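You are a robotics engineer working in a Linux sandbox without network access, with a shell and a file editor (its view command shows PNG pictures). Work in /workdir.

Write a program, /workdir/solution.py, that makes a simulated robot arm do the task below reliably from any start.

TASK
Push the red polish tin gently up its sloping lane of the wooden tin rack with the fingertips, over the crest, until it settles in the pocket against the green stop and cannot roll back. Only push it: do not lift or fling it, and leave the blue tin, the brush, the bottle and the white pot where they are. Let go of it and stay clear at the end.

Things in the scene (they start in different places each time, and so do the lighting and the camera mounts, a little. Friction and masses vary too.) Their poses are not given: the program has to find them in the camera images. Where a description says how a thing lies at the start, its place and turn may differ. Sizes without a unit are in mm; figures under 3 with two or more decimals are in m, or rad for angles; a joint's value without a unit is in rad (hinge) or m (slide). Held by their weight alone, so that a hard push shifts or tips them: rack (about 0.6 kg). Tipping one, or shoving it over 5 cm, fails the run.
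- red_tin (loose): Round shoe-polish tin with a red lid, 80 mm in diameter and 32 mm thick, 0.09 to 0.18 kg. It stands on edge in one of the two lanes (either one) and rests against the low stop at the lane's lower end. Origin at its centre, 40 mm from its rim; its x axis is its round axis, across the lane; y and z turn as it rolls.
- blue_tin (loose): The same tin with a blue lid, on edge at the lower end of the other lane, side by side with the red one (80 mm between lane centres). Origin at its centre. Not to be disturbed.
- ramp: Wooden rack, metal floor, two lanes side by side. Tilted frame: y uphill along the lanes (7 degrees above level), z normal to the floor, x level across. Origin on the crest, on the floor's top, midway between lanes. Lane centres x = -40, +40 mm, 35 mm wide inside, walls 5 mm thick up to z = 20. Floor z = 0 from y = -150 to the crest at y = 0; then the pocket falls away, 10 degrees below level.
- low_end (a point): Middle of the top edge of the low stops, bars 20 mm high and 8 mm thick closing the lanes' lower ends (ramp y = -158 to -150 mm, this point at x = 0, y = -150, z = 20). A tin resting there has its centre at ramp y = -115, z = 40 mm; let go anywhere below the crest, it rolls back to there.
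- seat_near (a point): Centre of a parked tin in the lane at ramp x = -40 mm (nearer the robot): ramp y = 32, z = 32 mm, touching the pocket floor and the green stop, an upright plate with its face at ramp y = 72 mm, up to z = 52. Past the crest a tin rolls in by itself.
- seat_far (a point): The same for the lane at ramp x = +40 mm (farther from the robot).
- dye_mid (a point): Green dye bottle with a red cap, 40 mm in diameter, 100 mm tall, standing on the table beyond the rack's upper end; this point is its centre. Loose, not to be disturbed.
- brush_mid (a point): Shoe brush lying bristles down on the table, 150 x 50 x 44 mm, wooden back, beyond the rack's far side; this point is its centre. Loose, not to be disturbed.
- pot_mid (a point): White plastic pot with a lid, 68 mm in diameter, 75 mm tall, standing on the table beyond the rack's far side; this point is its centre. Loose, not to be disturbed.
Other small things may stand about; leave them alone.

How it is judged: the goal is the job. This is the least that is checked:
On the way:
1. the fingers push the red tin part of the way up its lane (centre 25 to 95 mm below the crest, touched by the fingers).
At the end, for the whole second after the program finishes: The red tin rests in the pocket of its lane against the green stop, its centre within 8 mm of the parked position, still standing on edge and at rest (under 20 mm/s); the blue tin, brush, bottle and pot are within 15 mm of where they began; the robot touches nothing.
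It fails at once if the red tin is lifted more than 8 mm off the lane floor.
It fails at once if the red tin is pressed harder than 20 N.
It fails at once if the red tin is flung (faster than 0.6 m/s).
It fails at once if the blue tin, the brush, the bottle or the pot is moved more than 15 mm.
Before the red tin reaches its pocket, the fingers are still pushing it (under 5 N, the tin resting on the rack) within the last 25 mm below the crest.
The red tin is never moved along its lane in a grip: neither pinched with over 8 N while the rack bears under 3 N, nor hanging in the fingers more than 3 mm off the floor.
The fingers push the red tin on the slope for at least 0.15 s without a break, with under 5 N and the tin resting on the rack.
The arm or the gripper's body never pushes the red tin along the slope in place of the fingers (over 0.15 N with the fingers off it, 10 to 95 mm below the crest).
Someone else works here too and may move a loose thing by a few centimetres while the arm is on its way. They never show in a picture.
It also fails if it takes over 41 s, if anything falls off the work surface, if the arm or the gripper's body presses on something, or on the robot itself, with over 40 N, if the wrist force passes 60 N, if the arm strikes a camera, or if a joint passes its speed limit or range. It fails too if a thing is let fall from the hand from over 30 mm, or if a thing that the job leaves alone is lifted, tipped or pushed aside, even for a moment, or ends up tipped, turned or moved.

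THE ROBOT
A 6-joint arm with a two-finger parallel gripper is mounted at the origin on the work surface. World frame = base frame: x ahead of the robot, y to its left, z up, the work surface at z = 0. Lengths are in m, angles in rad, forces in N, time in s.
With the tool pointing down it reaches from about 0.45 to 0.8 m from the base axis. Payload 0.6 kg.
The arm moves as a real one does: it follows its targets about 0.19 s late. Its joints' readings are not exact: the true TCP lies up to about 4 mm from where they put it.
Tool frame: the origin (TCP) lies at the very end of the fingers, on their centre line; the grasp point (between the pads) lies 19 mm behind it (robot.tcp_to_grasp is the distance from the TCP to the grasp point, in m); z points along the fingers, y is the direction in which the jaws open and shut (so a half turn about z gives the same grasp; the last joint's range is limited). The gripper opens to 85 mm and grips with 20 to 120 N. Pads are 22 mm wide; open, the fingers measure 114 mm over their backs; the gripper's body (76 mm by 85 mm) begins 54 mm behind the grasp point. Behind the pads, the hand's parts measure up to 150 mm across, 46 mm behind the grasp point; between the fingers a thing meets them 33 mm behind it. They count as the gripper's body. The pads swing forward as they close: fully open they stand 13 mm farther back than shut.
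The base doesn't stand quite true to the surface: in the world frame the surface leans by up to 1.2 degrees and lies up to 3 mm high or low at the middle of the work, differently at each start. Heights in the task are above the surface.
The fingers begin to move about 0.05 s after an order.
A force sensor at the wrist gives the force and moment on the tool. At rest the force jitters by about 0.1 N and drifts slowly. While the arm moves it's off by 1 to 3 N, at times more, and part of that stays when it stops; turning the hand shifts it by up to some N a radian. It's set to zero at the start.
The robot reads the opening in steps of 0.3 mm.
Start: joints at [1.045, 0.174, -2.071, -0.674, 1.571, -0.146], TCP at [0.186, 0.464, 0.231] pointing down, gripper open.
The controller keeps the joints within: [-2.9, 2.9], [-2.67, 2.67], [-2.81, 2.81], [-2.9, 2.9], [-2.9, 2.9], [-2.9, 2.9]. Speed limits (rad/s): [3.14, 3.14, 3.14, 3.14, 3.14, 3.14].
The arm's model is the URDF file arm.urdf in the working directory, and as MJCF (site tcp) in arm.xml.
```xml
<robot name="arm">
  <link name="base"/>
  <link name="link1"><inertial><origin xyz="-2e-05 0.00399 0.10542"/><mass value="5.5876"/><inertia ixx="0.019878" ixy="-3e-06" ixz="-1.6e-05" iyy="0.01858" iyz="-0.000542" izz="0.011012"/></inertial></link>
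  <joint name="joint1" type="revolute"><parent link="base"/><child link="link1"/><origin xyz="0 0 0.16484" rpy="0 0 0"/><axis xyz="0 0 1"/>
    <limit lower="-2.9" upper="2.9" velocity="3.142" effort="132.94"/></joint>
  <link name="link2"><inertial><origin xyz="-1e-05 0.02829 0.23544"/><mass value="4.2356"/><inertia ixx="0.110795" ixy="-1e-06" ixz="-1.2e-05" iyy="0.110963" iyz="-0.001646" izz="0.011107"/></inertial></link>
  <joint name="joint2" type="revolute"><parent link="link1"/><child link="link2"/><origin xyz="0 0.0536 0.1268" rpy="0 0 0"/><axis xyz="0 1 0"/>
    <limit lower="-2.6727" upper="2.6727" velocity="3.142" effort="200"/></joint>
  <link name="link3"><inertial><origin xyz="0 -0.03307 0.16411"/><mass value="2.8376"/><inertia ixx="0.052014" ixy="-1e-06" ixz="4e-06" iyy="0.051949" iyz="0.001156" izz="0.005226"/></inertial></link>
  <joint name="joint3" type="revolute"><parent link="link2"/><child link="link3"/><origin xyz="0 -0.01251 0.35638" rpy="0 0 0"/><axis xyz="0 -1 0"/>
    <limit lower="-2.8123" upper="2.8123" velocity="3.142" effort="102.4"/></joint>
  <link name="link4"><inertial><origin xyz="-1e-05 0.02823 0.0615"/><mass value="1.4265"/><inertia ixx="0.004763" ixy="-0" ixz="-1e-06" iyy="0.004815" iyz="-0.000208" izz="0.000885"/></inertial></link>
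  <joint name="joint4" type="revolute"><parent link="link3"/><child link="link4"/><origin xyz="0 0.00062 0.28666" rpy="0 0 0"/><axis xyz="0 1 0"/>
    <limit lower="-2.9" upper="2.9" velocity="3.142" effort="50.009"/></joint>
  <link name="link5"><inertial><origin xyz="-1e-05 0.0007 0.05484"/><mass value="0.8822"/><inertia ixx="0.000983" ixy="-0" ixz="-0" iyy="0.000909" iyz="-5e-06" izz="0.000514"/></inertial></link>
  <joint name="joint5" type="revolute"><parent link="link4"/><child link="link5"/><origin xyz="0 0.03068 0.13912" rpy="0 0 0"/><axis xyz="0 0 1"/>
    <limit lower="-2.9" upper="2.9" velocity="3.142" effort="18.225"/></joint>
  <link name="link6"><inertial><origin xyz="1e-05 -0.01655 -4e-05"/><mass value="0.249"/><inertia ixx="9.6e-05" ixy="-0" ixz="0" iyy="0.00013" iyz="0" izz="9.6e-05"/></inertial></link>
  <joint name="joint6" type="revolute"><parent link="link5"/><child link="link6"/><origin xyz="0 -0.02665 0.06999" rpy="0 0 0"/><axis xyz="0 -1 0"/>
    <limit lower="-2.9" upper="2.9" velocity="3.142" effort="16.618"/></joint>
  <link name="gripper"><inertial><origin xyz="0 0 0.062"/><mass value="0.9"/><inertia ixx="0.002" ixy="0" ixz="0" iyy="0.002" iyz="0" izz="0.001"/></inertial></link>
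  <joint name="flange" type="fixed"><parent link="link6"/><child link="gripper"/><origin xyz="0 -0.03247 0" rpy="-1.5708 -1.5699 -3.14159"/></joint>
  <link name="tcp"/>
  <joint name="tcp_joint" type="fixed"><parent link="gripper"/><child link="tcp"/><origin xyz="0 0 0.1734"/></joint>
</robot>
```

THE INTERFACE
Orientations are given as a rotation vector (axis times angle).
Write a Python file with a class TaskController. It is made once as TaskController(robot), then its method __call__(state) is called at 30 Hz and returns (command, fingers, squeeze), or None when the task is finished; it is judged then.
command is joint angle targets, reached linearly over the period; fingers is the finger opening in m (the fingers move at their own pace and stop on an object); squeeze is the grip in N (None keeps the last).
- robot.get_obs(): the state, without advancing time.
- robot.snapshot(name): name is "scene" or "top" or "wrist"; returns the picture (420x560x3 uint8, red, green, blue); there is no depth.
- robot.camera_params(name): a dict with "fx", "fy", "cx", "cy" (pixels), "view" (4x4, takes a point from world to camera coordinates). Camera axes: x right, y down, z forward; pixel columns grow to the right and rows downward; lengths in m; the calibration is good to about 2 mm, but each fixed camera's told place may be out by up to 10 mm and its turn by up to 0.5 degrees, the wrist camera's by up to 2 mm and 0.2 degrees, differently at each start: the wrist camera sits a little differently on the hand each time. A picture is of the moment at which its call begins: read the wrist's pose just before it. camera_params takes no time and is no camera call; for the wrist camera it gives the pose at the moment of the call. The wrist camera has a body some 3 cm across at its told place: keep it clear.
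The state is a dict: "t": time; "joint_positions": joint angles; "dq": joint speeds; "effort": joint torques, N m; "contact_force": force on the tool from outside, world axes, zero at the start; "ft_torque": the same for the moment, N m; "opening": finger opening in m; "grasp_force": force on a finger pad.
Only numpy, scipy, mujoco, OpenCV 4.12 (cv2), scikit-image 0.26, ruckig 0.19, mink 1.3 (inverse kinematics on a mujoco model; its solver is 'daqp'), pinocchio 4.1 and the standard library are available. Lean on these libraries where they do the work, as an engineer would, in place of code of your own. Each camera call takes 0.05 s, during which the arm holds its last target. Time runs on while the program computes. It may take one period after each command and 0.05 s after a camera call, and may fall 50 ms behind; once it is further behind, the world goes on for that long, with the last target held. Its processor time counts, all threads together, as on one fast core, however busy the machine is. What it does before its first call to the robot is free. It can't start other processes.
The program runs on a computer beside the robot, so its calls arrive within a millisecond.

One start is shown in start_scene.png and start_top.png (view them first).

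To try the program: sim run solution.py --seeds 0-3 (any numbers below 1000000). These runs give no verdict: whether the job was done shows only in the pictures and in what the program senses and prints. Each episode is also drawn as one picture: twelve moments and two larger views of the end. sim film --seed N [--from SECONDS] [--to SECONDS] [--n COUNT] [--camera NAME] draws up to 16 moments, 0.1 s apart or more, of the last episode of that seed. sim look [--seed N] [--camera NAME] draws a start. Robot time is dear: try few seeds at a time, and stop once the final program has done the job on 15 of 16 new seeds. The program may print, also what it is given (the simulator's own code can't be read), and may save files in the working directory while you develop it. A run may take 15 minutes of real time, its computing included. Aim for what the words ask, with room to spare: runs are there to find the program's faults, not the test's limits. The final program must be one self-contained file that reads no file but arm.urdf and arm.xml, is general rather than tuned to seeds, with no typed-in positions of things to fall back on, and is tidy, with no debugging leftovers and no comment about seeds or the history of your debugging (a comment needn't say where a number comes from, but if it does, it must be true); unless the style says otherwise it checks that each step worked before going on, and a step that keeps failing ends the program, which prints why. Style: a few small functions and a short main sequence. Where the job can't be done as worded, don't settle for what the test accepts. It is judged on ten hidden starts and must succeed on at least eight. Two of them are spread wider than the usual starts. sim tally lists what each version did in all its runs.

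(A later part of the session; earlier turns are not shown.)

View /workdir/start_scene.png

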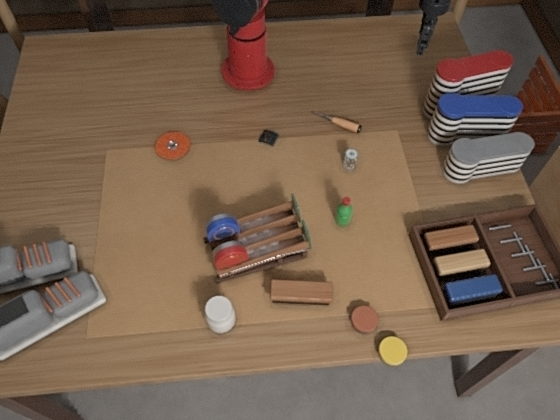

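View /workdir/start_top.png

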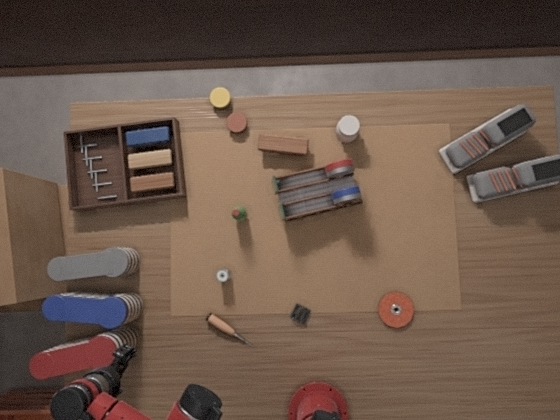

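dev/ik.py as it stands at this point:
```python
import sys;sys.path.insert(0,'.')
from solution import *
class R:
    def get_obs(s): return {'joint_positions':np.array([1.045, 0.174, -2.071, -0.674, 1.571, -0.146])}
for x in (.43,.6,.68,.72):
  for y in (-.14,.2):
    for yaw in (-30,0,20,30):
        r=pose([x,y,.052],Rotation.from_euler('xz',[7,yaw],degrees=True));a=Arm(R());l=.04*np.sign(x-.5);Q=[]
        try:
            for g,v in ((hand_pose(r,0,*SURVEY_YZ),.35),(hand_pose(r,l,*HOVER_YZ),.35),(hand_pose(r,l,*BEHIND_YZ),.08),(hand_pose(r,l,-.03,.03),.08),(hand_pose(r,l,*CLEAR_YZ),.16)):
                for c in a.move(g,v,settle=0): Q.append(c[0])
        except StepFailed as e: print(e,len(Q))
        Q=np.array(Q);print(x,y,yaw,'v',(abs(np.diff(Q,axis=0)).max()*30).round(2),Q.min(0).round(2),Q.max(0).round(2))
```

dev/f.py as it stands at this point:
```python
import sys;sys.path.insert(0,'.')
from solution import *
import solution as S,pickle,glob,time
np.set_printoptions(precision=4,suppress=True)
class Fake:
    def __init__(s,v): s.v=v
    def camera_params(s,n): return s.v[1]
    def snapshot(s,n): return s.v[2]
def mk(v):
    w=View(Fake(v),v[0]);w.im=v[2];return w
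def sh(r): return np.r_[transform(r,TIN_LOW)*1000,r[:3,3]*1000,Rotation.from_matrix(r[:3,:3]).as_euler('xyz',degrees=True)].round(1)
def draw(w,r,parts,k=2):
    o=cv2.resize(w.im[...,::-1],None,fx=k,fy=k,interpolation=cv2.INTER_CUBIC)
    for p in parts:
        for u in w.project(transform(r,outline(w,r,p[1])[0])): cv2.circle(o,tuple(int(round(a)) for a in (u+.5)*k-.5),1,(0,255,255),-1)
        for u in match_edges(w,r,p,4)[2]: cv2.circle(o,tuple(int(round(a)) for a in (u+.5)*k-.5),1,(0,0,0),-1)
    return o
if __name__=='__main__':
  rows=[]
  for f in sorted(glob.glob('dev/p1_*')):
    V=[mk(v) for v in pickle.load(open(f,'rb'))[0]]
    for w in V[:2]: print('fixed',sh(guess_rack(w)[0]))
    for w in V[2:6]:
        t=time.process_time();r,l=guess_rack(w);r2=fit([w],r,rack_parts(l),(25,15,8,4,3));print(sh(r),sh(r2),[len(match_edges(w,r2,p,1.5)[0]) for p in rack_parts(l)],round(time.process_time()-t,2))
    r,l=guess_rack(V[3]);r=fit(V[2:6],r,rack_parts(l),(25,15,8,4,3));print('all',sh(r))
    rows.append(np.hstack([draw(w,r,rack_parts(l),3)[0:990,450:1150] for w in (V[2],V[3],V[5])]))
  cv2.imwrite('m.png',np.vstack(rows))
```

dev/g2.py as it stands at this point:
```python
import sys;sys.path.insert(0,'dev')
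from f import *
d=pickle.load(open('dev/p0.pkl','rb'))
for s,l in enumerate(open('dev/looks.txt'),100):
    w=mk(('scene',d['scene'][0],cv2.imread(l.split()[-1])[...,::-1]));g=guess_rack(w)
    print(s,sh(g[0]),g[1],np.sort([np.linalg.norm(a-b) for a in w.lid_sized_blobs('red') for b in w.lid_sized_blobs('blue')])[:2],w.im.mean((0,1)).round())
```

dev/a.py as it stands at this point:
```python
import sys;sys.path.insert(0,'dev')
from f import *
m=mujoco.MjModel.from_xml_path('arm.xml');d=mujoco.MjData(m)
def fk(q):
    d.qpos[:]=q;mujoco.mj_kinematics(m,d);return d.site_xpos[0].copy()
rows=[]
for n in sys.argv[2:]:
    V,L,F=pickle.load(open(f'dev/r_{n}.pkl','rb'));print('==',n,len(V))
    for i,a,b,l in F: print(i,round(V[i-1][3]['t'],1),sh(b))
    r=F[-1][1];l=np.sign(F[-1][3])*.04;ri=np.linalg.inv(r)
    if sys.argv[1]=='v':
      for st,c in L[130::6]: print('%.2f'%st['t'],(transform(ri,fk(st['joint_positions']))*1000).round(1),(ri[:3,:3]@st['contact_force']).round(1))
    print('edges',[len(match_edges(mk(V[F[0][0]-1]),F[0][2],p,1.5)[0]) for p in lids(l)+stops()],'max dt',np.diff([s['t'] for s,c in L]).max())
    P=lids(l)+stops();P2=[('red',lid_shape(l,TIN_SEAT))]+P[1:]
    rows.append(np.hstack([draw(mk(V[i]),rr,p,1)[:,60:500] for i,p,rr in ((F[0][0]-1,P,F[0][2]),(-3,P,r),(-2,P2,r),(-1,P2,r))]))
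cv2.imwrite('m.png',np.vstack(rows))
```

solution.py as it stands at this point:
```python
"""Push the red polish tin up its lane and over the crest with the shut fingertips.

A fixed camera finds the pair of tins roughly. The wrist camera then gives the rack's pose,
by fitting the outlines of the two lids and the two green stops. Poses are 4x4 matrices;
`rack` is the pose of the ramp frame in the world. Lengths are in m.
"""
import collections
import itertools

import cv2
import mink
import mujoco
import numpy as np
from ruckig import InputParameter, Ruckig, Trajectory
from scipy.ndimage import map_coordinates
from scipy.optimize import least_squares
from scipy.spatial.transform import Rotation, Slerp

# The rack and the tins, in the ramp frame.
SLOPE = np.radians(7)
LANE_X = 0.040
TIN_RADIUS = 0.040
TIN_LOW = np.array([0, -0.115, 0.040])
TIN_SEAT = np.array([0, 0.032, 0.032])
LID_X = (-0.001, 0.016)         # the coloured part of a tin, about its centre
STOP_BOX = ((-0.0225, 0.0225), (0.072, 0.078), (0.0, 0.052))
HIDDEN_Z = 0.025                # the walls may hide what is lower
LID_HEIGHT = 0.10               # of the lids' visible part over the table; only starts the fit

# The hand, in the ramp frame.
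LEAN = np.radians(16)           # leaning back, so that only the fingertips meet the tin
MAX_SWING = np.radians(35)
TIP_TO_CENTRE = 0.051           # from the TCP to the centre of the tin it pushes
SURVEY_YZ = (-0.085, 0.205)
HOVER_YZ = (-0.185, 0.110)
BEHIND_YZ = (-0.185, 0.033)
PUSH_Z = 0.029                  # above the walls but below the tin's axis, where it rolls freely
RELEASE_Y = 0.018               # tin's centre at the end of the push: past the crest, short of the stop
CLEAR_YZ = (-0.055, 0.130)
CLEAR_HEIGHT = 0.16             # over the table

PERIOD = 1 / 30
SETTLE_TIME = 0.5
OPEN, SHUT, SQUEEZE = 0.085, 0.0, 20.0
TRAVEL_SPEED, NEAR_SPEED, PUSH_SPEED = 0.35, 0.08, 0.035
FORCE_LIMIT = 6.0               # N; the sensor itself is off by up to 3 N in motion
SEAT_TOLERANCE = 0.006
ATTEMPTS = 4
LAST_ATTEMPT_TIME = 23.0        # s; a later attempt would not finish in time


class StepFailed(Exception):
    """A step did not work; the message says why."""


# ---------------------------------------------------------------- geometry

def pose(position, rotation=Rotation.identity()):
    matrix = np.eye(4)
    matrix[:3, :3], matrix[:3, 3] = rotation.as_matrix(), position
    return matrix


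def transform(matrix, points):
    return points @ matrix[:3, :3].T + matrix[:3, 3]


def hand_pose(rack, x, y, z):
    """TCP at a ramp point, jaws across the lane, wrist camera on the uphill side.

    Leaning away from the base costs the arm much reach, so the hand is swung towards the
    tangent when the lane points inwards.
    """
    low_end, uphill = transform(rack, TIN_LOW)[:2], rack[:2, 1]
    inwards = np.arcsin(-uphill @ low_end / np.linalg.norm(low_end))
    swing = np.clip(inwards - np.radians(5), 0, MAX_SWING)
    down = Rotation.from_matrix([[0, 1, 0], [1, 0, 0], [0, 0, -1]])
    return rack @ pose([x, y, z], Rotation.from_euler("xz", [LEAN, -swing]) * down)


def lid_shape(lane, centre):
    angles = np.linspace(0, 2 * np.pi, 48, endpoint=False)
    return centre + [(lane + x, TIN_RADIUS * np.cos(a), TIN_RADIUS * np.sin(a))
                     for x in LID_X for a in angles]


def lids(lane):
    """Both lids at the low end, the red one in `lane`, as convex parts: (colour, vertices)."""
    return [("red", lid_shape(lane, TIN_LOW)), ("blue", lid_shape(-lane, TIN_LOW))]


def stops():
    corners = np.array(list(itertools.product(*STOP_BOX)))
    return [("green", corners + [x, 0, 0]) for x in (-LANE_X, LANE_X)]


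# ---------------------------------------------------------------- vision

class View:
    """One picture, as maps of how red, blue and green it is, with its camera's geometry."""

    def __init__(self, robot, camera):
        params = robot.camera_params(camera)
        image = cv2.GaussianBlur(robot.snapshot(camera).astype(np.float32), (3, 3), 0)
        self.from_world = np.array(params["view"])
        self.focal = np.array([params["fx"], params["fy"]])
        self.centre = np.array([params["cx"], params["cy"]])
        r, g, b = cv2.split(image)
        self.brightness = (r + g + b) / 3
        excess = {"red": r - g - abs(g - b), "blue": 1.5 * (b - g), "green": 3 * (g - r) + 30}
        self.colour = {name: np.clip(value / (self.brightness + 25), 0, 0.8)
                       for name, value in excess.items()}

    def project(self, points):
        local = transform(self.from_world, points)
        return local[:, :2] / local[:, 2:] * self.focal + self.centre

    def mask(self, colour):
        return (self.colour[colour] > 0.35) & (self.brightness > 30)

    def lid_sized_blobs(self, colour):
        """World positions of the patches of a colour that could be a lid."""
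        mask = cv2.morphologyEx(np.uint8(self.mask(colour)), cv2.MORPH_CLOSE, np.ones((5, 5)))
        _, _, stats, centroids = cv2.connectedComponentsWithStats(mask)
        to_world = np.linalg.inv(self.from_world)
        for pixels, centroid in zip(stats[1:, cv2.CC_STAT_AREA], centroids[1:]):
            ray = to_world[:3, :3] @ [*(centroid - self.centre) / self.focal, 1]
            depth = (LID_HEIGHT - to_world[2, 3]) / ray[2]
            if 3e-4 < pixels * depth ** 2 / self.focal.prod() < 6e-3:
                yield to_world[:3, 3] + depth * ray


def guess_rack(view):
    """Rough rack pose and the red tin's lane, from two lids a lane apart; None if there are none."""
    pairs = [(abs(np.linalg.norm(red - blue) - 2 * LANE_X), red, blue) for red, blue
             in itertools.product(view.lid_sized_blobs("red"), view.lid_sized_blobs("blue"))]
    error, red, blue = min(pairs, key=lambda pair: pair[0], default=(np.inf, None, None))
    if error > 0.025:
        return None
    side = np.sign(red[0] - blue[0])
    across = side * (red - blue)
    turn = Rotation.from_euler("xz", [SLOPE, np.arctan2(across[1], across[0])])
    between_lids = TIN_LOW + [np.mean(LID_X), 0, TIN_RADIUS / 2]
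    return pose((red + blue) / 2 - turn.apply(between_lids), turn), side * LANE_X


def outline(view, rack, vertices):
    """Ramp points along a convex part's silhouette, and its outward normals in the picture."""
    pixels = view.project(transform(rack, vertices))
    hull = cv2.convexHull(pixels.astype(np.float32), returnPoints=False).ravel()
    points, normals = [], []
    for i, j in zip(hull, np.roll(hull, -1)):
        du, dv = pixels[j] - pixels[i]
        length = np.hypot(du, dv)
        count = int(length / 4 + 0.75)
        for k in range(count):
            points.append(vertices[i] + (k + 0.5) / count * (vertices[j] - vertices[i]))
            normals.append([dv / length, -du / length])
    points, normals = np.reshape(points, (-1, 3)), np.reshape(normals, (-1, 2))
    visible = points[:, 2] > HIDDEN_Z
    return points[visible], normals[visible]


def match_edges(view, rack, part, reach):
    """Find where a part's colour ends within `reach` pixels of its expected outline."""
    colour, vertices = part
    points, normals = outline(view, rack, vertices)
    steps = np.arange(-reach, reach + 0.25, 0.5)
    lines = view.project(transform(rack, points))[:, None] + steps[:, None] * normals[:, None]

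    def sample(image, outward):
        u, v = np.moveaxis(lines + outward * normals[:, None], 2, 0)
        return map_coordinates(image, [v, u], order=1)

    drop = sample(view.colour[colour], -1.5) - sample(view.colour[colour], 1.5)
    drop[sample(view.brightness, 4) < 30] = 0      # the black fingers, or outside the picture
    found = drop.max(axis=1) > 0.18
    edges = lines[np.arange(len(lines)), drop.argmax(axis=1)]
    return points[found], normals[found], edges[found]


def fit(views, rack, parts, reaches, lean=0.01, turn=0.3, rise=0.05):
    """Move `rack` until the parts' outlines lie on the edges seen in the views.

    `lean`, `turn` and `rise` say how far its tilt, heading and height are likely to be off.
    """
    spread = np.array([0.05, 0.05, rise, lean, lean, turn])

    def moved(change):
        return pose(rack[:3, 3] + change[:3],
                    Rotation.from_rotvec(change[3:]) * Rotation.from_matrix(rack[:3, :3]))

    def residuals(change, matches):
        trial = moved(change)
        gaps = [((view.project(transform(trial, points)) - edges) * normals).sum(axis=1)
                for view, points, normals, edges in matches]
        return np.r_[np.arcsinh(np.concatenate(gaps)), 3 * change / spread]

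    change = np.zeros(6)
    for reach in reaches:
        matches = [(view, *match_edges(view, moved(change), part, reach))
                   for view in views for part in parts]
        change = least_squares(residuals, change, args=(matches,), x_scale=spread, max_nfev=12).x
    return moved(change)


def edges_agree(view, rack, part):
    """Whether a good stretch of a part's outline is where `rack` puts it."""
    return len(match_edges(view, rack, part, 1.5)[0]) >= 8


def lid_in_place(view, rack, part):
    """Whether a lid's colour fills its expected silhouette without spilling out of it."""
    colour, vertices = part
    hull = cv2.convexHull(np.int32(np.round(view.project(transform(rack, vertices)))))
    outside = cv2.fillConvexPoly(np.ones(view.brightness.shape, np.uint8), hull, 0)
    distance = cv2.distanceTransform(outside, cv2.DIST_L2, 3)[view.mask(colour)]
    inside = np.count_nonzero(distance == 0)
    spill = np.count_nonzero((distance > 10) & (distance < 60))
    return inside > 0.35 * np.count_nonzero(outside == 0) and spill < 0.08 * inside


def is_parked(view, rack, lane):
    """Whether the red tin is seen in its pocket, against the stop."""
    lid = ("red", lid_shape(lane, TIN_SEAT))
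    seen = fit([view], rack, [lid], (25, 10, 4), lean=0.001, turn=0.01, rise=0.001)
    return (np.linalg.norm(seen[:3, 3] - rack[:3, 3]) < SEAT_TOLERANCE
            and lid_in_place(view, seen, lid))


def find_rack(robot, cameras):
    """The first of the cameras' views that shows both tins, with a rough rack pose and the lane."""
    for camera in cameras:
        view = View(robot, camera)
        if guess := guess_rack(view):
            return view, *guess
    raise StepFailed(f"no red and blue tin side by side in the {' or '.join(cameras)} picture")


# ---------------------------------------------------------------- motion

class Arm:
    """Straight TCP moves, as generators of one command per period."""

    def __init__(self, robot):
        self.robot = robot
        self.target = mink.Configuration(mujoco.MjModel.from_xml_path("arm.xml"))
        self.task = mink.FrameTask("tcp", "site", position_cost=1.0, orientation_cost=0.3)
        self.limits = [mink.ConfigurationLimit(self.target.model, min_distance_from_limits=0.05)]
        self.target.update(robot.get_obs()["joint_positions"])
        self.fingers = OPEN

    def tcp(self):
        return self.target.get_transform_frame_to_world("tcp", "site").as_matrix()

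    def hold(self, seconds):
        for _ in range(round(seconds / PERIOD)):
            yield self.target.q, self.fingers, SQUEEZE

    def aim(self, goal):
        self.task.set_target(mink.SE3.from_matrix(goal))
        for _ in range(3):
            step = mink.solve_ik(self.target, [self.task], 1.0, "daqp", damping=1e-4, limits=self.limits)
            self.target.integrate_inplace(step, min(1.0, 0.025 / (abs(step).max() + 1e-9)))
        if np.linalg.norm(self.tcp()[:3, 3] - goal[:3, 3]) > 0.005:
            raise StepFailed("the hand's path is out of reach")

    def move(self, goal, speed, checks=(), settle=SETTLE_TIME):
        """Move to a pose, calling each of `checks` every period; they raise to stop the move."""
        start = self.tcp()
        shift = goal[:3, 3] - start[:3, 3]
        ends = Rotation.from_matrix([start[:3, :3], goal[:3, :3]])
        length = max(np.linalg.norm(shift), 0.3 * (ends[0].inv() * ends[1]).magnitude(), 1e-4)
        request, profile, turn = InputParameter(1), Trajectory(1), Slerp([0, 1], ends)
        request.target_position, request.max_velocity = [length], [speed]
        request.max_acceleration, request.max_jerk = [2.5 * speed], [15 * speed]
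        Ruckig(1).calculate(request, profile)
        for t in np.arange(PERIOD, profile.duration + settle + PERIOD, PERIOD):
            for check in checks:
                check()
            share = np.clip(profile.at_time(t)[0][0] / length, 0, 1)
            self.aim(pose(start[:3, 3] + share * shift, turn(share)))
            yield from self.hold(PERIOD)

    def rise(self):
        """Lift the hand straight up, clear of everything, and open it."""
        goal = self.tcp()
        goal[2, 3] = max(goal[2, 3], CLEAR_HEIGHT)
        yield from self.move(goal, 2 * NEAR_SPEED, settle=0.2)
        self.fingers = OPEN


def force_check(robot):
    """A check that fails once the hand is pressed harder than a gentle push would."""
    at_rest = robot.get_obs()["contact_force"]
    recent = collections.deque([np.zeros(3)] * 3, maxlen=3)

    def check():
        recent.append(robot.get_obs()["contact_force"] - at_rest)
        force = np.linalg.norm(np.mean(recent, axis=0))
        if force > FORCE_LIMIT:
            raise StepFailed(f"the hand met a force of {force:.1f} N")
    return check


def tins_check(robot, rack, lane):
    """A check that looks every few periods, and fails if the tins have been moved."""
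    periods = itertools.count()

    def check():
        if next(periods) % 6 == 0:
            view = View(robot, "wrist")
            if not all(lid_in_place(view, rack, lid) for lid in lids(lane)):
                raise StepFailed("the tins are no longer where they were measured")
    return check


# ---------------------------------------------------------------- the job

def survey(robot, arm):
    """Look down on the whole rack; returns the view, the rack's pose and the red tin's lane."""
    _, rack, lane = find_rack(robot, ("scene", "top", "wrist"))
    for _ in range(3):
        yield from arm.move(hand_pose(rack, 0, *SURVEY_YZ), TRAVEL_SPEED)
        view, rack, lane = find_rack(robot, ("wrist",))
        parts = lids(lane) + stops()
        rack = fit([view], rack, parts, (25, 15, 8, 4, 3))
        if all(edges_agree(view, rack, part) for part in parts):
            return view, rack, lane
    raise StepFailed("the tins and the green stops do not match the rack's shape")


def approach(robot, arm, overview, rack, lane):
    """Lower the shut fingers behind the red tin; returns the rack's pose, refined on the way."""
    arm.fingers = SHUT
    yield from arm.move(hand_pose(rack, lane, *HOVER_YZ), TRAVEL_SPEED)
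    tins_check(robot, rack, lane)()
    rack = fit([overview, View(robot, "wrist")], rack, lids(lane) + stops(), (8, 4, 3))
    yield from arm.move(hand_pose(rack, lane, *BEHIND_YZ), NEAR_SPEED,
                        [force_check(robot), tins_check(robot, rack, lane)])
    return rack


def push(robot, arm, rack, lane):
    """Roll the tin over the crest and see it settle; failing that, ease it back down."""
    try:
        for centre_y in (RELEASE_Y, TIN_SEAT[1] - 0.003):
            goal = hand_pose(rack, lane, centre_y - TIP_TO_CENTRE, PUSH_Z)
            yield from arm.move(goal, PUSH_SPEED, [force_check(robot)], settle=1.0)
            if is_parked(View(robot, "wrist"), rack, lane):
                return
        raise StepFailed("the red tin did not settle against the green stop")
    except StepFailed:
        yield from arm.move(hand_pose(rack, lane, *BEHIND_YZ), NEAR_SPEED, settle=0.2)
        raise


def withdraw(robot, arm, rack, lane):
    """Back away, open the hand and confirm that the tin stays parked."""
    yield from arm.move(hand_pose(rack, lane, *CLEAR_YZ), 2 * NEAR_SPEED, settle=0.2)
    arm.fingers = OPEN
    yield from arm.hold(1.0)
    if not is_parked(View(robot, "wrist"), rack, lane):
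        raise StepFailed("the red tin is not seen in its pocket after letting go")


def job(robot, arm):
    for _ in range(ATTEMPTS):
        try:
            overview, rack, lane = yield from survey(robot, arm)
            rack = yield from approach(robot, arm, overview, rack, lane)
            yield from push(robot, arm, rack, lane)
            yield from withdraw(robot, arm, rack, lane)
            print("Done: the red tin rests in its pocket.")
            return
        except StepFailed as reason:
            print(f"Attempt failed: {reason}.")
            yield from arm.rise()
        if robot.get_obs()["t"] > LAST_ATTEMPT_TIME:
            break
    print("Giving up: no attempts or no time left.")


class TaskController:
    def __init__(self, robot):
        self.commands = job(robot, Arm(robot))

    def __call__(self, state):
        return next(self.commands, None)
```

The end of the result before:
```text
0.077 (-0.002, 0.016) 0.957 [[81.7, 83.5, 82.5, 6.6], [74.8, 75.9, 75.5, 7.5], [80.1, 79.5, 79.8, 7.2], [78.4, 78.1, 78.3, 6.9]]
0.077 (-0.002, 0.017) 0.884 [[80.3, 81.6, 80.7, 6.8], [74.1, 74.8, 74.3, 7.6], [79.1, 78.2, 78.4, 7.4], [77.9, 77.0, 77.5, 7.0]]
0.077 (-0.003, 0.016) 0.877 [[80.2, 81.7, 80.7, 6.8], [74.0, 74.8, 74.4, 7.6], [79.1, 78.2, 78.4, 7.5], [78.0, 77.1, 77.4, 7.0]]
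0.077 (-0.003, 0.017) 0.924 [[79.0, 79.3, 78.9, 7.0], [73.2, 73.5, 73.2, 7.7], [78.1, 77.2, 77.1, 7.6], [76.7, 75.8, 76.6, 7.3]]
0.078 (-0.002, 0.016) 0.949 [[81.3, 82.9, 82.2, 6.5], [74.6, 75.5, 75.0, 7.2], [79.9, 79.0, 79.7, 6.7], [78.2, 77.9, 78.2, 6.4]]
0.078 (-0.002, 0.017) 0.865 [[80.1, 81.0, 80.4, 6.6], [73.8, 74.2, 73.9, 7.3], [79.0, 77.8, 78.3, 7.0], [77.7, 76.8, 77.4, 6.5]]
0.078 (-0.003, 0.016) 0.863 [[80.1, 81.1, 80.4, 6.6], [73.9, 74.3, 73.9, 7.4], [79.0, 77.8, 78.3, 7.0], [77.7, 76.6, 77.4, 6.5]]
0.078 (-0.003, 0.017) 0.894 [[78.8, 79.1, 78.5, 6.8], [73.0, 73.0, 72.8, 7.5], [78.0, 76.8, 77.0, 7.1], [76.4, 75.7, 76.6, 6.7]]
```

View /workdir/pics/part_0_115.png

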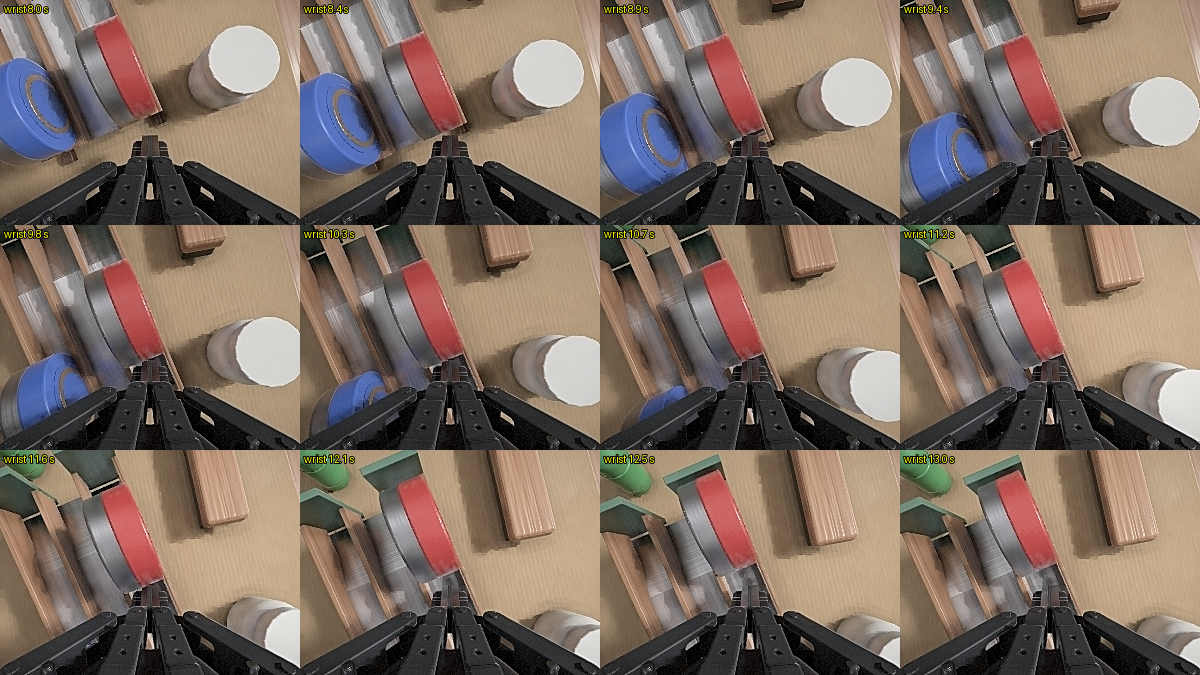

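```bash
cd /workdir; python - <<'E'
s=open('solution.py').read()
def rep(a,b):
    global s
    assert s.count(a)==1,a
    s=s.replace(a,b)
rep("LID_X = (-0.001, 0.016)         #","LID_X = (-0.0025, 0.0165)       #")
rep("CLEAR_YZ = (-0.055, 0.130)","CLEAR_YZ = (-0.055, 0.150)")
rep('''    tangent when the lane points inwards.
''','''    tangent when the lane points inwards, and is tipped a little outwards for a far rack.
''')
rep('''    inwards = np.arcsin(-uphill @ low_end / np.linalg.norm(low_end))
''','''    distance = np.linalg.norm(low_end)
    inwards = np.arcsin(-uphill @ low_end / distance)
''')
rep('''    down = Rot''','''    tip = np.interp(distance, FAR_RANGE, [0, MAX_TIP])
    down = Rot''')
rep('Rotation.from_euler("xz", [LEAN, -swing])','Rotation.from_euler("xyz", [LEAN, -tip, -swing])')
rep("MAX_SWING = np.radians(35)\n","MAX_SWING, MAX_TIP = np.radians([35, 8])\nFAR_RANGE = (0.68, 0.76)        # distances from the base over which the outward tip grows\n")
rep('''    return (np.linalg.norm(seen[:3, 3] - rack[:3, 3]) < SEAT_TOLERANCE
            and lid_in_place(view, seen, lid))''','''    across, along, _ = transform(np.linalg.inv(rack), seen[:3, 3])
    return max(abs(across), -along) < SEAT_TOLERANCE and lid_in_place(view, seen, lid)''')
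rep('''def survey(robot, arm):''','''def survey(robot, arm, rack):''')
rep('''    _, rack, lane = find_rack(robot, ("scene", "top", "wrist"))
''','')
rep("TIN_SEAT[1] - 0.003","TIN_SEAT[1] - 0.004")
rep('''    for _ in range(ATTEMPTS):
        try:
            overview, rack, lane = yield from survey(robot, arm)
''','''    rack = None
    for _ in range(ATTEMPTS):
        try:
            if rack is None:
                _, rack, _ = find_rack(robot, ("scene", "top"))
            overview, rack, lane = yield from survey(robot, arm, rack)
''')
rep('''        yield from self.move(goal, 2 * NEAR_SPEED, settle=0.2)
        self.fingers = OPEN
''','''        with contextlib.suppress(StepFailed):
            yield from self.move(goal, 2 * NEAR_SPEED, settle=0.2)
            self.fingers = OPEN
''')
rep("Lift the hand straight up, clear of everything, and open it.","Lift the hand straight up, as far as it reaches, and open it once it is clear.")
rep("import collections\n","import collections\nimport contextlib\n")
open('solution.py','w').write(s)
E
python dev/ik.py | grep -A1 reach
cat > dev/pk.py <<'E'
import sys;sys.path.insert(0,'dev')
from f import *
for n in (52952,25024):
    V,L,F=pickle.load(open(f'dev/r_{n}.pkl','rb'));l=.04;r=fit([mk(V[1]),mk(V[3])],F[-1][1],lids(l)+stops(),(4,3))
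    for i in (-2,-1): print([int(is_parked(mk(V[i]),r@pose([0,k/1000,0]),l)) for k in (0,4,8,10,12,16,24,32,50,80,147)])
E
python dev/pk.py
cat solution.py dev/tail.py > dev/logged.py; for s in 112 117 119 127; do sim run dev/logged.py --seeds $s; done
```

```text
the hand's path is out of reach 65
0.43 0.2 -30 v 1.24 [-0.22 -0.23 -2.76 -1.15  1.57 -1.25] [ 1.04  0.17 -2.07 -0.67  1.95 -0.15]
--
the hand's path is out of reach 111
0.68 -0.14 30 v 2.25 [-0.52 -0.03 -2.37 -0.85  1.57 -2.03] [ 1.04  1.27 -0.24  0.16  1.94 -0.15]
--
the hand's path is out of reach 111
0.72 -0.14 20 v 2.25 [-0.53 -0.02 -2.36 -0.87  1.57 -1.89] [ 1.04  1.28 -0.22  0.11  1.96 -0.15]
the hand's path is out of reach 107
0.72 -0.14 30 v 2.25 [-0.49 -0.   -2.34 -0.85  1.57 -2.  ] [ 1.04  1.32  0.01  0.33  1.95 -0.15]
[1, 1, 1, 1, 0, 0, 0, 0, 0, 0, 0]
[1, 1, 1, 1, 0, 0, 0, 0, 0, 0, 0]
[1, 1, 0, 0, 0, 0, 0, 0, 0, 0, 0]
[1, 1, 0, 0, 0, 0, 0, 0, 0, 0, 0]
seed 112: ran (28.91 s, 0.06 s of it while the program computed)
  peaks (forces smoothed over 0.04 s; joint_speed as a share of its limit): {'wrist_N': 1.01, 'joint_speed': 0.32}
  printed:
    Attempt failed: the tins are no longer where they were measured.
    Attempt failed: the tins are no longer where they were measured.
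    Attempt failed: the tins are no longer where they were measured.
    Attempt failed: the tins are no longer where they were measured.
    Giving up: no attempts or no time left.
    /workdir/dev/r_16583.pkl
seed 112 drawn, picture: /workdir/pics/film_6_112.png
1 run
seed 117: ran (17.62 s)
  peaks (forces smoothed over 0.04 s; joint_speed as a share of its limit): {'wrist_N': 1.0, 'joint_speed': 0.36}
  printed:
    Done: the red tin rests in its pocket.
    /workdir/dev/r_85168.pkl
seed 117 drawn, picture: /workdir/pics/film_7_117.png
1 run
seed 119: ran (28.0 s, 0.05 s of it while the program computed)
  peaks (forces smoothed over 0.04 s; joint_speed as a share of its limit): {'wrist_N': 1.03, 'joint_speed': 0.38}
  printed:
    Attempt failed: the tins are no longer where they were measured.
    Attempt failed: the tins are no longer where they were measured.
    Attempt failed: the tins are no longer where they were measured.
    Attempt failed: the tins are no longer where they were measured.
    Giving up: no attempts or no time left.
    /workdir/dev/r_95865.pkl
seed 119 drawn, picture: /workdir/pics/film_8_119.png
1 run
seed 127: ran (28.4 s, 0.05 s of it while the program computed)
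  peaks (forces smoothed over 0.04 s; joint_speed as a share of its limit): {'wrist_N': 1.04, 'joint_speed': 0.37}
  printed:
    Attempt failed: the tins are no longer where they were measured.
    Attempt failed: the tins are no longer where they were measured.
    Attempt failed: the tins are no longer where they were measured.
    Attempt failed: the tins are no longer where they were measured.
    Giving up: no attempts or no time left.
    /workdir/dev/r_82944.pkl
seed 127 drawn, picture: /workdir/pics/film_9_127.png
1 run
```

```bash
cd /workdir; cat > dev/b.py <<'E'
import sys;sys.path.insert(0,'dev')
from f import *
rows=[]
for n in (16583,95865,82944):
    V,L,F=pickle.load(open(f'dev/r_{n}.pkl','rb'));l=-.04;r=F[1][2];i=F[2][0]-2;w=mk(V[i])
    print([f[0] for f in F],[lid_in_place(w,r,p) for p in lids(l)])
    for f in F: print(sh(f[2]))
    o=w.im//2;o[w.mask('red')]=(255,0,0);o[w.mask('blue')]=(0,0,255)
    rows.append(np.hstack([draw(mk(V[1]),r,lids(l)+stops(),1),draw(w,r,lids(l),1),o[...,::-1]]))
cv2.imwrite('m.png',np.vstack(rows))
E
python dev/b.py
```

View /workdir/m.png

```text
[2, 4, 14, 16, 26, 28, 38, 40] [np.True_, np.False_]
[500.4 -24.8  73.8 539.8  87.5  48.1   7.   -0.1 -19.3]
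[500.7 -25.   74.9 539.5  87.4  48.7   6.8  -0.3 -19. ]
[500.5 -24.7  73.9 539.9  87.6  48.2   7.   -0.  -19.3]
[500.7 -25.   75.  539.4  87.4  48.9   6.8  -0.2 -19. ]
[500.5 -24.8  73.7 539.9  87.5  48.    7.   -0.1 -19.3]
[500.7 -25.   74.8 539.6  87.4  48.7   6.8  -0.3 -19. ]
[500.5 -24.7  73.8 540.   87.5  48.    7.   -0.1 -19.4]
[500.7 -24.9  75.  539.5  87.5  48.8   6.8  -0.2 -19. ]
[2, 4, 13, 15, 24, 26, 35, 37] [np.True_, np.False_]
[ 470.2 -107.2   74.8  500.4    8.    49.2    7.     0.1  -14.7]
[ 470.6 -107.4   75.5  500.3    7.9   49.7    6.9    0.2  -14.5]
[ 470.3 -107.    75.   500.5    8.1   49.4    7.     0.   -14.7]
[ 470.7 -107.3   75.3  500.7    7.9   49.6    7.     0.1  -14.6]
[ 470.3 -107.1   75.   500.6    8.    49.3    7.     0.1  -14.8]
[ 470.7 -107.4   75.3  500.5    7.9   49.7    7.     0.2  -14.5]
[ 470.3 -107.1   74.9  500.5    8.    49.3    7.     0.   -14.7]
[ 470.7 -107.3   75.3  500.7    7.9   49.6    7.     0.1  -14.6]
[2, 4, 13, 15, 24, 26, 35, 37] [np.True_, np.False_]
[ 491.  -210.5   72.8  457.6  -96.3   47.2    7.    -0.    16.3]
[ 491.7 -210.6   73.8  457.9  -96.5   48.     6.9   -0.1   16.5]
[ 491.1 -210.4   72.8  458.   -96.1   47.2    7.    -0.    16.2]
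[ 491.7 -210.4   73.7  458.3  -96.2   47.8    6.9   -0.2   16.3]
[ 491.1 -210.5   72.9  458.   -96.2   47.3    7.    -0.1   16.2]
[ 491.7 -210.4   73.7  458.3  -96.3   47.8    6.9   -0.2   16.4]
[ 491.1 -210.4   72.9  457.9  -96.1   47.2    7.    -0.    16.2]
[ 491.7 -210.5   73.7  458.3  -96.3   47.8    6.9   -0.1   16.4]
```

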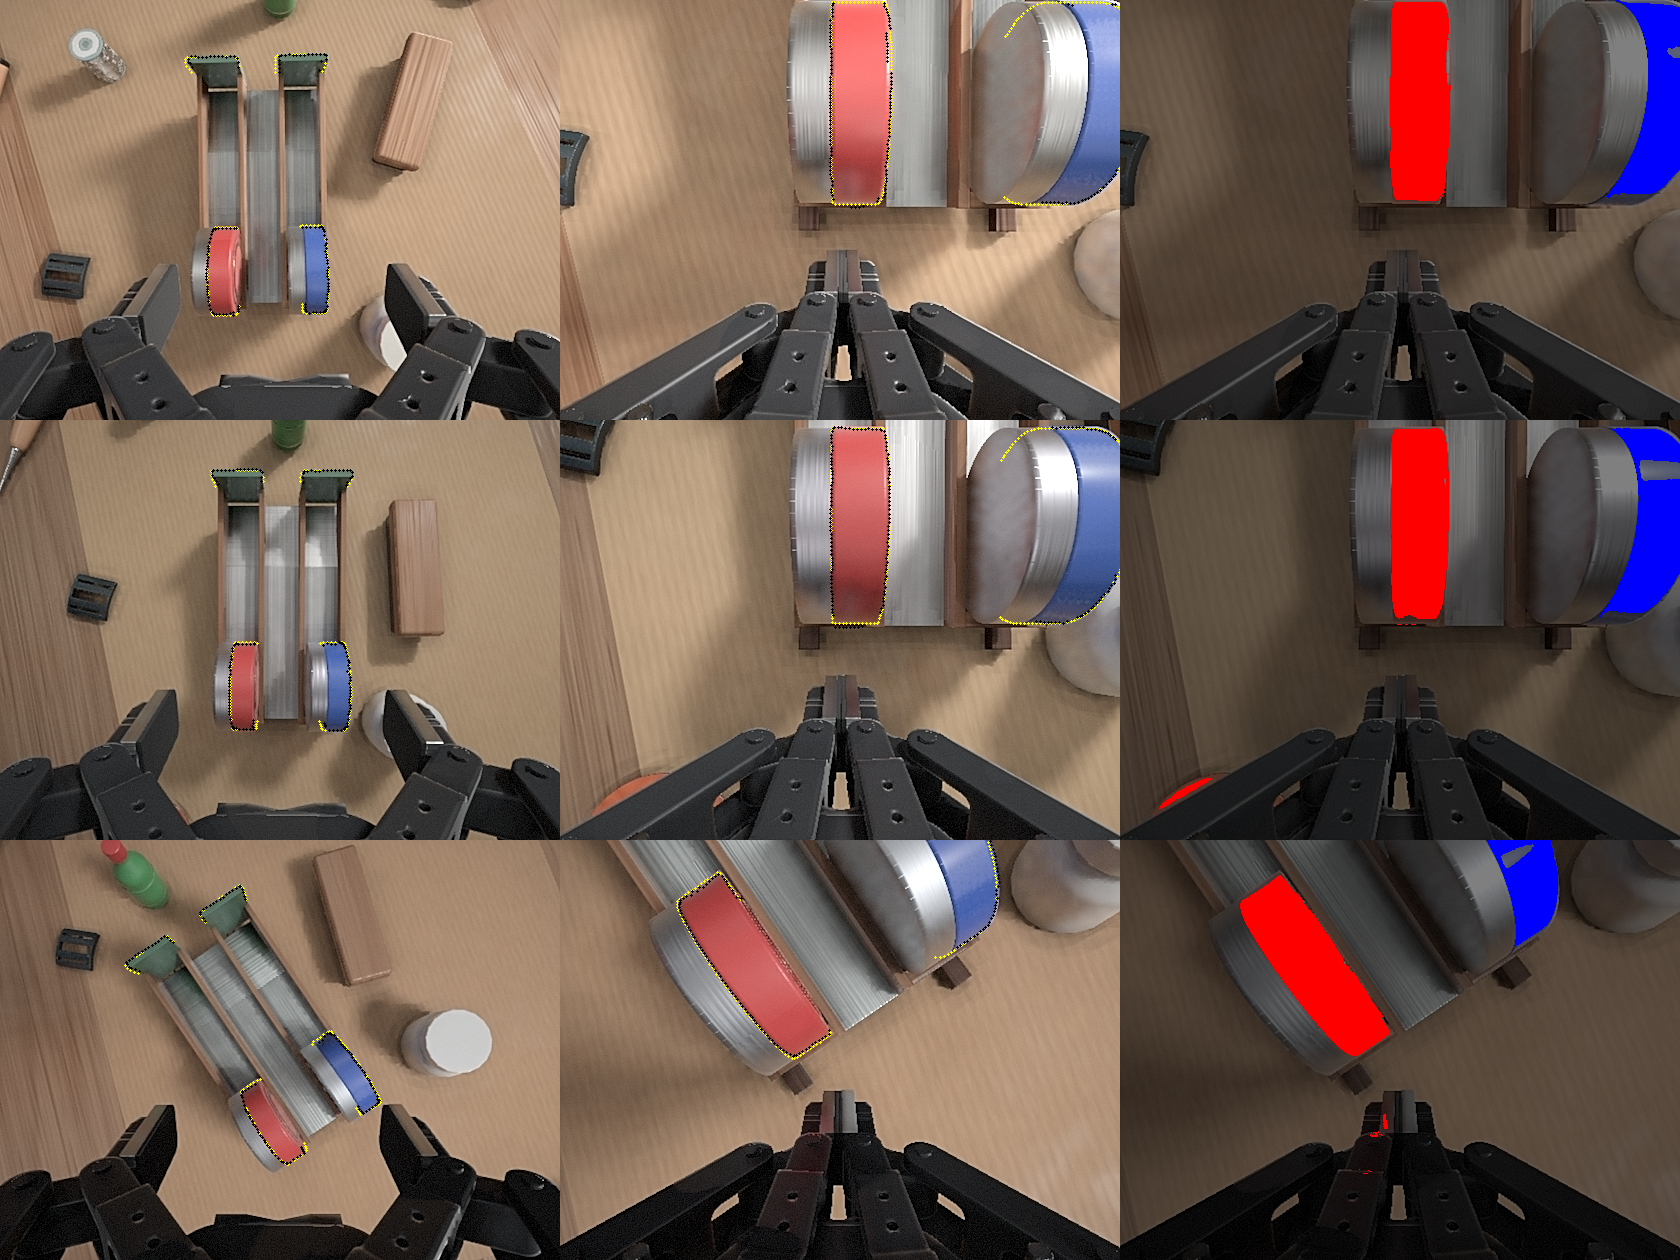

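```bash
cd /workdir; python - <<'E'
s=open('solution.py').read()
def rep(a,b,n=1):
    global s
    assert s.count(a)==n,a
    s=s.replace(a,b)
a=s.index('def lid_in_place');b=s.index('def is_parked')
s=s[:a]+'''def lid_in_place(view, rack, part):
    """Whether a lid right below the camera fills its expected silhouette without spilling out."""
    colour, vertices = part
    hull = cv2.convexHull(np.int32(np.round(view.project(transform(rack, vertices)))))
    outside = cv2.fillConvexPoly(np.ones(view.brightness.shape, np.uint8), hull, 0)
    distance = cv2.distanceTransform(outside, cv2.DIST_L2, 3)
    _, patches = cv2.connectedComponents(view.mask(colour))
    inside = patches[(outside == 0) & (patches > 0)]
    spill = np.count_nonzero(np.isin(patches[distance > 10], np.unique(inside)))
    return inside.size > 0.5 * np.count_nonzero(outside == 0) and spill < 0.05 * inside.size


'''+s[b:]
rep("return (self.colour[colour] > 0.35) & (self.brightness > 30)","""coloured = (self.colour[colour] > 0.35) & (self.brightness > 30)
        return cv2.morphologyEx(np.uint8(coloured), cv2.MORPH_CLOSE, np.ones((5, 5)))""")
rep("""        mask = cv2.morphologyEx(np.uint8(self.mask(colour)), cv2.MORPH_CLOSE, np.ones((5, 5)))
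""","")
rep("WithStats(mask)","WithStats(self.mask(colour))")
rep("r - g - abs(g - b)","r - g - 1.5 * abs(g - b)")
rep('''        if next(periods) % 6 == 0:
            view = View(robot, "wrist")
            if not all(lid_in_place(view, rack, lid) for lid in lids(lane)):
                raise StepFailed("the tins are no longer where they were measured")
''','''        if next(periods) % 6 == 0 and not lid_in_place(View(robot, "wrist"), rack, red_lid):
            raise StepFailed("the red tin is no longer where it was measured")
''')
rep("    periods = itertools.count()\n","    periods, red_lid = itertools.count(), lids(lane)[0]\n")
rep("if the tins have been moved","if the red tin has been moved")
rep("tins_check","tin_check",3)
rep("SEAT_TOLERANCE = 0.006","SEAT_TOLERANCE = 0.005")
rep("    across, along, _ = transform(np.linalg.inv(rack), seen[:3, 3])\n    return max(abs(across), -along) < SEAT_TOLERANCE and lid_in_place(view, seen, lid)",
"    offset = transform(np.linalg.inv(rack), seen[:3, 3])\n    return (offset[1] > -SEAT_TOLERANCE and np.linalg.norm(offset) < 2 * SEAT_TOLERANCE\n            and lid_in_place(view, seen, lid))")
open('solution.py','w').write(s)
E
cat > dev/mg.py <<'E'
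import sys;sys.path.insert(0,'dev')
from f import *
import inspect
exec(inspect.getsource(lid_in_place).replace('lid_in_place','stat').split('    return')[0]+'    return inside.size/np.count_nonzero(outside==0),spill/max(1,inside.size)')
for f in sorted(glob.glob('dev/r_*')):
    V,L,F=pickle.load(open(f,'rb'));r,l=guess_rack(mk(V[1]));P=lids(l)+stops()
    r=fit([mk(V[1])],r,P,(25,15,8,4,3));e=[len(match_edges(mk(V[1]),r,p,1.5)[0]) for p in P];r=fit([mk(V[1]),mk(V[3])],r,P,(8,4,3))
    W=[mk(v) for v in V[2:F[2][0]-1]];s=np.array([stat(w,r,P[0]) for w in W])
    print(f,l,e,'fill',s[:,0].min().round(2),'spill',s[:,1].max().round(3),'coarse err',(sh(guess_rack(mk(V[0]))[0])-sh(r))[[0,1,8]])
    print('  ',*[''.join(str(int(lid_in_place(w,r@pose(np.eye(3)[ax]*k/1000),P[0]))) for k in range(-30,31,5)) for w in (W[0],W[-1]) for ax in (0,1)],[is_parked(mk(V[i]),r,l) for i in (-2,-1)])
E
python dev/mg.py; python dev/g2.py | awk '{print $1,$(NF-4),$(NF-3)}' | tr '\n' ';'
```

```text
dev/r_16583.pkl -0.04 [48, 40, 19, 18] fill 0.91 spill 0.0 coarse err [16.9  0.  -1.9]
   0000011100000 0000111110000 0000001000000 0000011110000 [np.False_, np.False_]
dev/r_25024.pkl 0.04 [44, 48, 22, 23] fill 0.91 spill 0.0 coarse err [ 14.2 -10.7   0.5]
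   0000011100000 0000111110000 0000001000000 0000011110000 [np.True_, np.True_]
dev/r_52952.pkl 0.04 [40, 45, 19, 18] fill 0.89 spill 0.0 coarse err [-4.5 10.3 -0.2]
   0000011100000 0000111110000 0000001100000 0000011110000 [np.True_, np.True_]
dev/r_82944.pkl -0.04 [43, 42, 21, 21] fill 0.93 spill 0.0 coarse err [-4.4  3.7 -0.2]
   0000011100000 0000111110000 0000011000000 0000011100000 [np.False_, np.False_]
dev/r_85168.pkl 0.04 [39, 45, 20, 21] fill 0.89 spill 0.0 coarse err [-1.2  5.9 -0.2]
   0000011100000 0000111110000 0000001000000 0000011110000 [np.True_, np.True_]
dev/r_95865.pkl -0.04 [45, 39, 21, 20] fill 0.9 spill 0.0 coarse err [-1.6  1.7  0. ]
   0000011100000 0000111110000 0000001100000 0000011110000 [np.False_, np.False_]
100 [0.0763 0.6308];101 [0.0782 0.4926];102 [0.0783 0.4892];103 [0.0792 0.6908];104 [0.0798 0.5604];105 [0.0804 0.5526];106 0.609 ];107 [0.0818 0.6302];108 0.543 ];109 [0.0786 0.6641];110 0.699 ];111 [0.0795 0.6356];112 [0.0811 0.6023];113 [0.0789 0.6055];114 [0.0782 0.7706];115 [0.0782 0.6238];116 [0.0796 0.4995];117 [0.0813 0.7344];118 [0.0832 0.6053];119 [0.0797 0.6985];120 [0.0786 0.6442];121 [0.0824 0.6336];122 [0.0782 0.6227];123 [0.0797 0.2967];124 0.582 ];125 [0.0806 0.5301];126 [0.0801 0.4815];127 0.769 ];128 [0.0801 0.6844];129 [0.0813 0.6173];
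```

```bash
cd /workdir; sed -i 's/distance > 10\]/distance > 14]/' solution.py; python dev/mg.py | grep -v pkl; mkdir -p dev/old; mv dev/r_*.pkl dev/old; cat solution.py dev/tail.py > dev/logged.py; cp dev/logged.py dev/inject.py; cat >> dev/inject.py <<'E'
_s=survey; _n=[0]
def survey(*a):
    v,r,l=yield from _s(*a); _n[0]+=1
    return v,(r@pose([0,.025,0]) if _n[0]==1 else r),l
E
sim run dev/inject.py --seeds 112; sim run dev/logged.py --seeds 127; python dev/a.py q $(ls dev | sed -n 's/r_\(.*\).pkl/\1/p')
```

View /workdir/m.png

```text
   0000011100000 0000111111000 0000011100000 0000011110000 [np.False_, np.False_]
   0000011100000 0000111111000 0000001100000 0000011110000 [np.True_, np.True_]
   0000011110000 0000111111000 0000001100000 0000011110000 [np.True_, np.True_]
   0000111100000 0000111110000 0000011100000 0000111110000 [np.False_, np.False_]
   0000011100000 0000111111000 0000011100000 0000011110000 [np.True_, np.True_]
   0000011100000 0000111111000 0000011100000 0000011110000 [np.False_, np.False_]
seed 112: ran (20.98 s)
  peaks (forces smoothed over 0.04 s; joint_speed as a share of its limit): {'wrist_N': 1.0, 'joint_speed': 0.32}
  printed:
    Attempt failed: the red tin is no longer where it was measured.
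    Done: the red tin rests in its pocket.
    /workdir/dev/r_16583.pkl
seed 112 drawn, picture: /workdir/pics/film_10_112.png
1 run
seed 127: ran (17.38 s)
  peaks (forces smoothed over 0.04 s; joint_speed as a share of its limit): {'wrist_N': 1.03, 'joint_speed': 0.37}
  printed:
    Done: the red tin rests in its pocket.
    /workdir/dev/r_82944.pkl
seed 127 drawn, picture: /workdir/pics/film_11_127.png
1 run
== 16583 19
2 2.8 [500.5 -24.9  73.8 539.9  87.4  48.1   7.   -0.1 -19.3]
4 6.8 [500.5 -24.8  74.  540.   87.5  48.2   7.   -0.1 -19.4]
6 8.4 [500.7 -24.9  74.9 539.6  87.5  48.8   6.8  -0.3 -19. ]
18 17.0 [500.9 -22.1  75.7 540.3  90.2  49.6   6.8  -0.3 -19.3]
19 19.6 [501.9 -21.6  75.2 540.7  90.8  49.1   6.8  -0.3 -19. ]
edges [48, 40, 19, 17] max dt 0.18329999999999913
== 82944 17
2 3.2 [ 491.  -210.5   72.8  457.5  -96.3   47.2    7.    -0.    16.4]
4 4.8 [ 491.7 -210.6   73.9  457.9  -96.6   48.     6.9   -0.1   16.5]
16 13.4 [ 493.3 -208.7   73.1  459.6  -94.6   47.3    6.9   -0.1   16.4]
17 16.0 [ 493.1 -208.7   73.7  459.2  -94.6   47.9    6.9   -0.1   16.6]
edges [43, 42, 21, 21] max dt 0.18330000000000002
```

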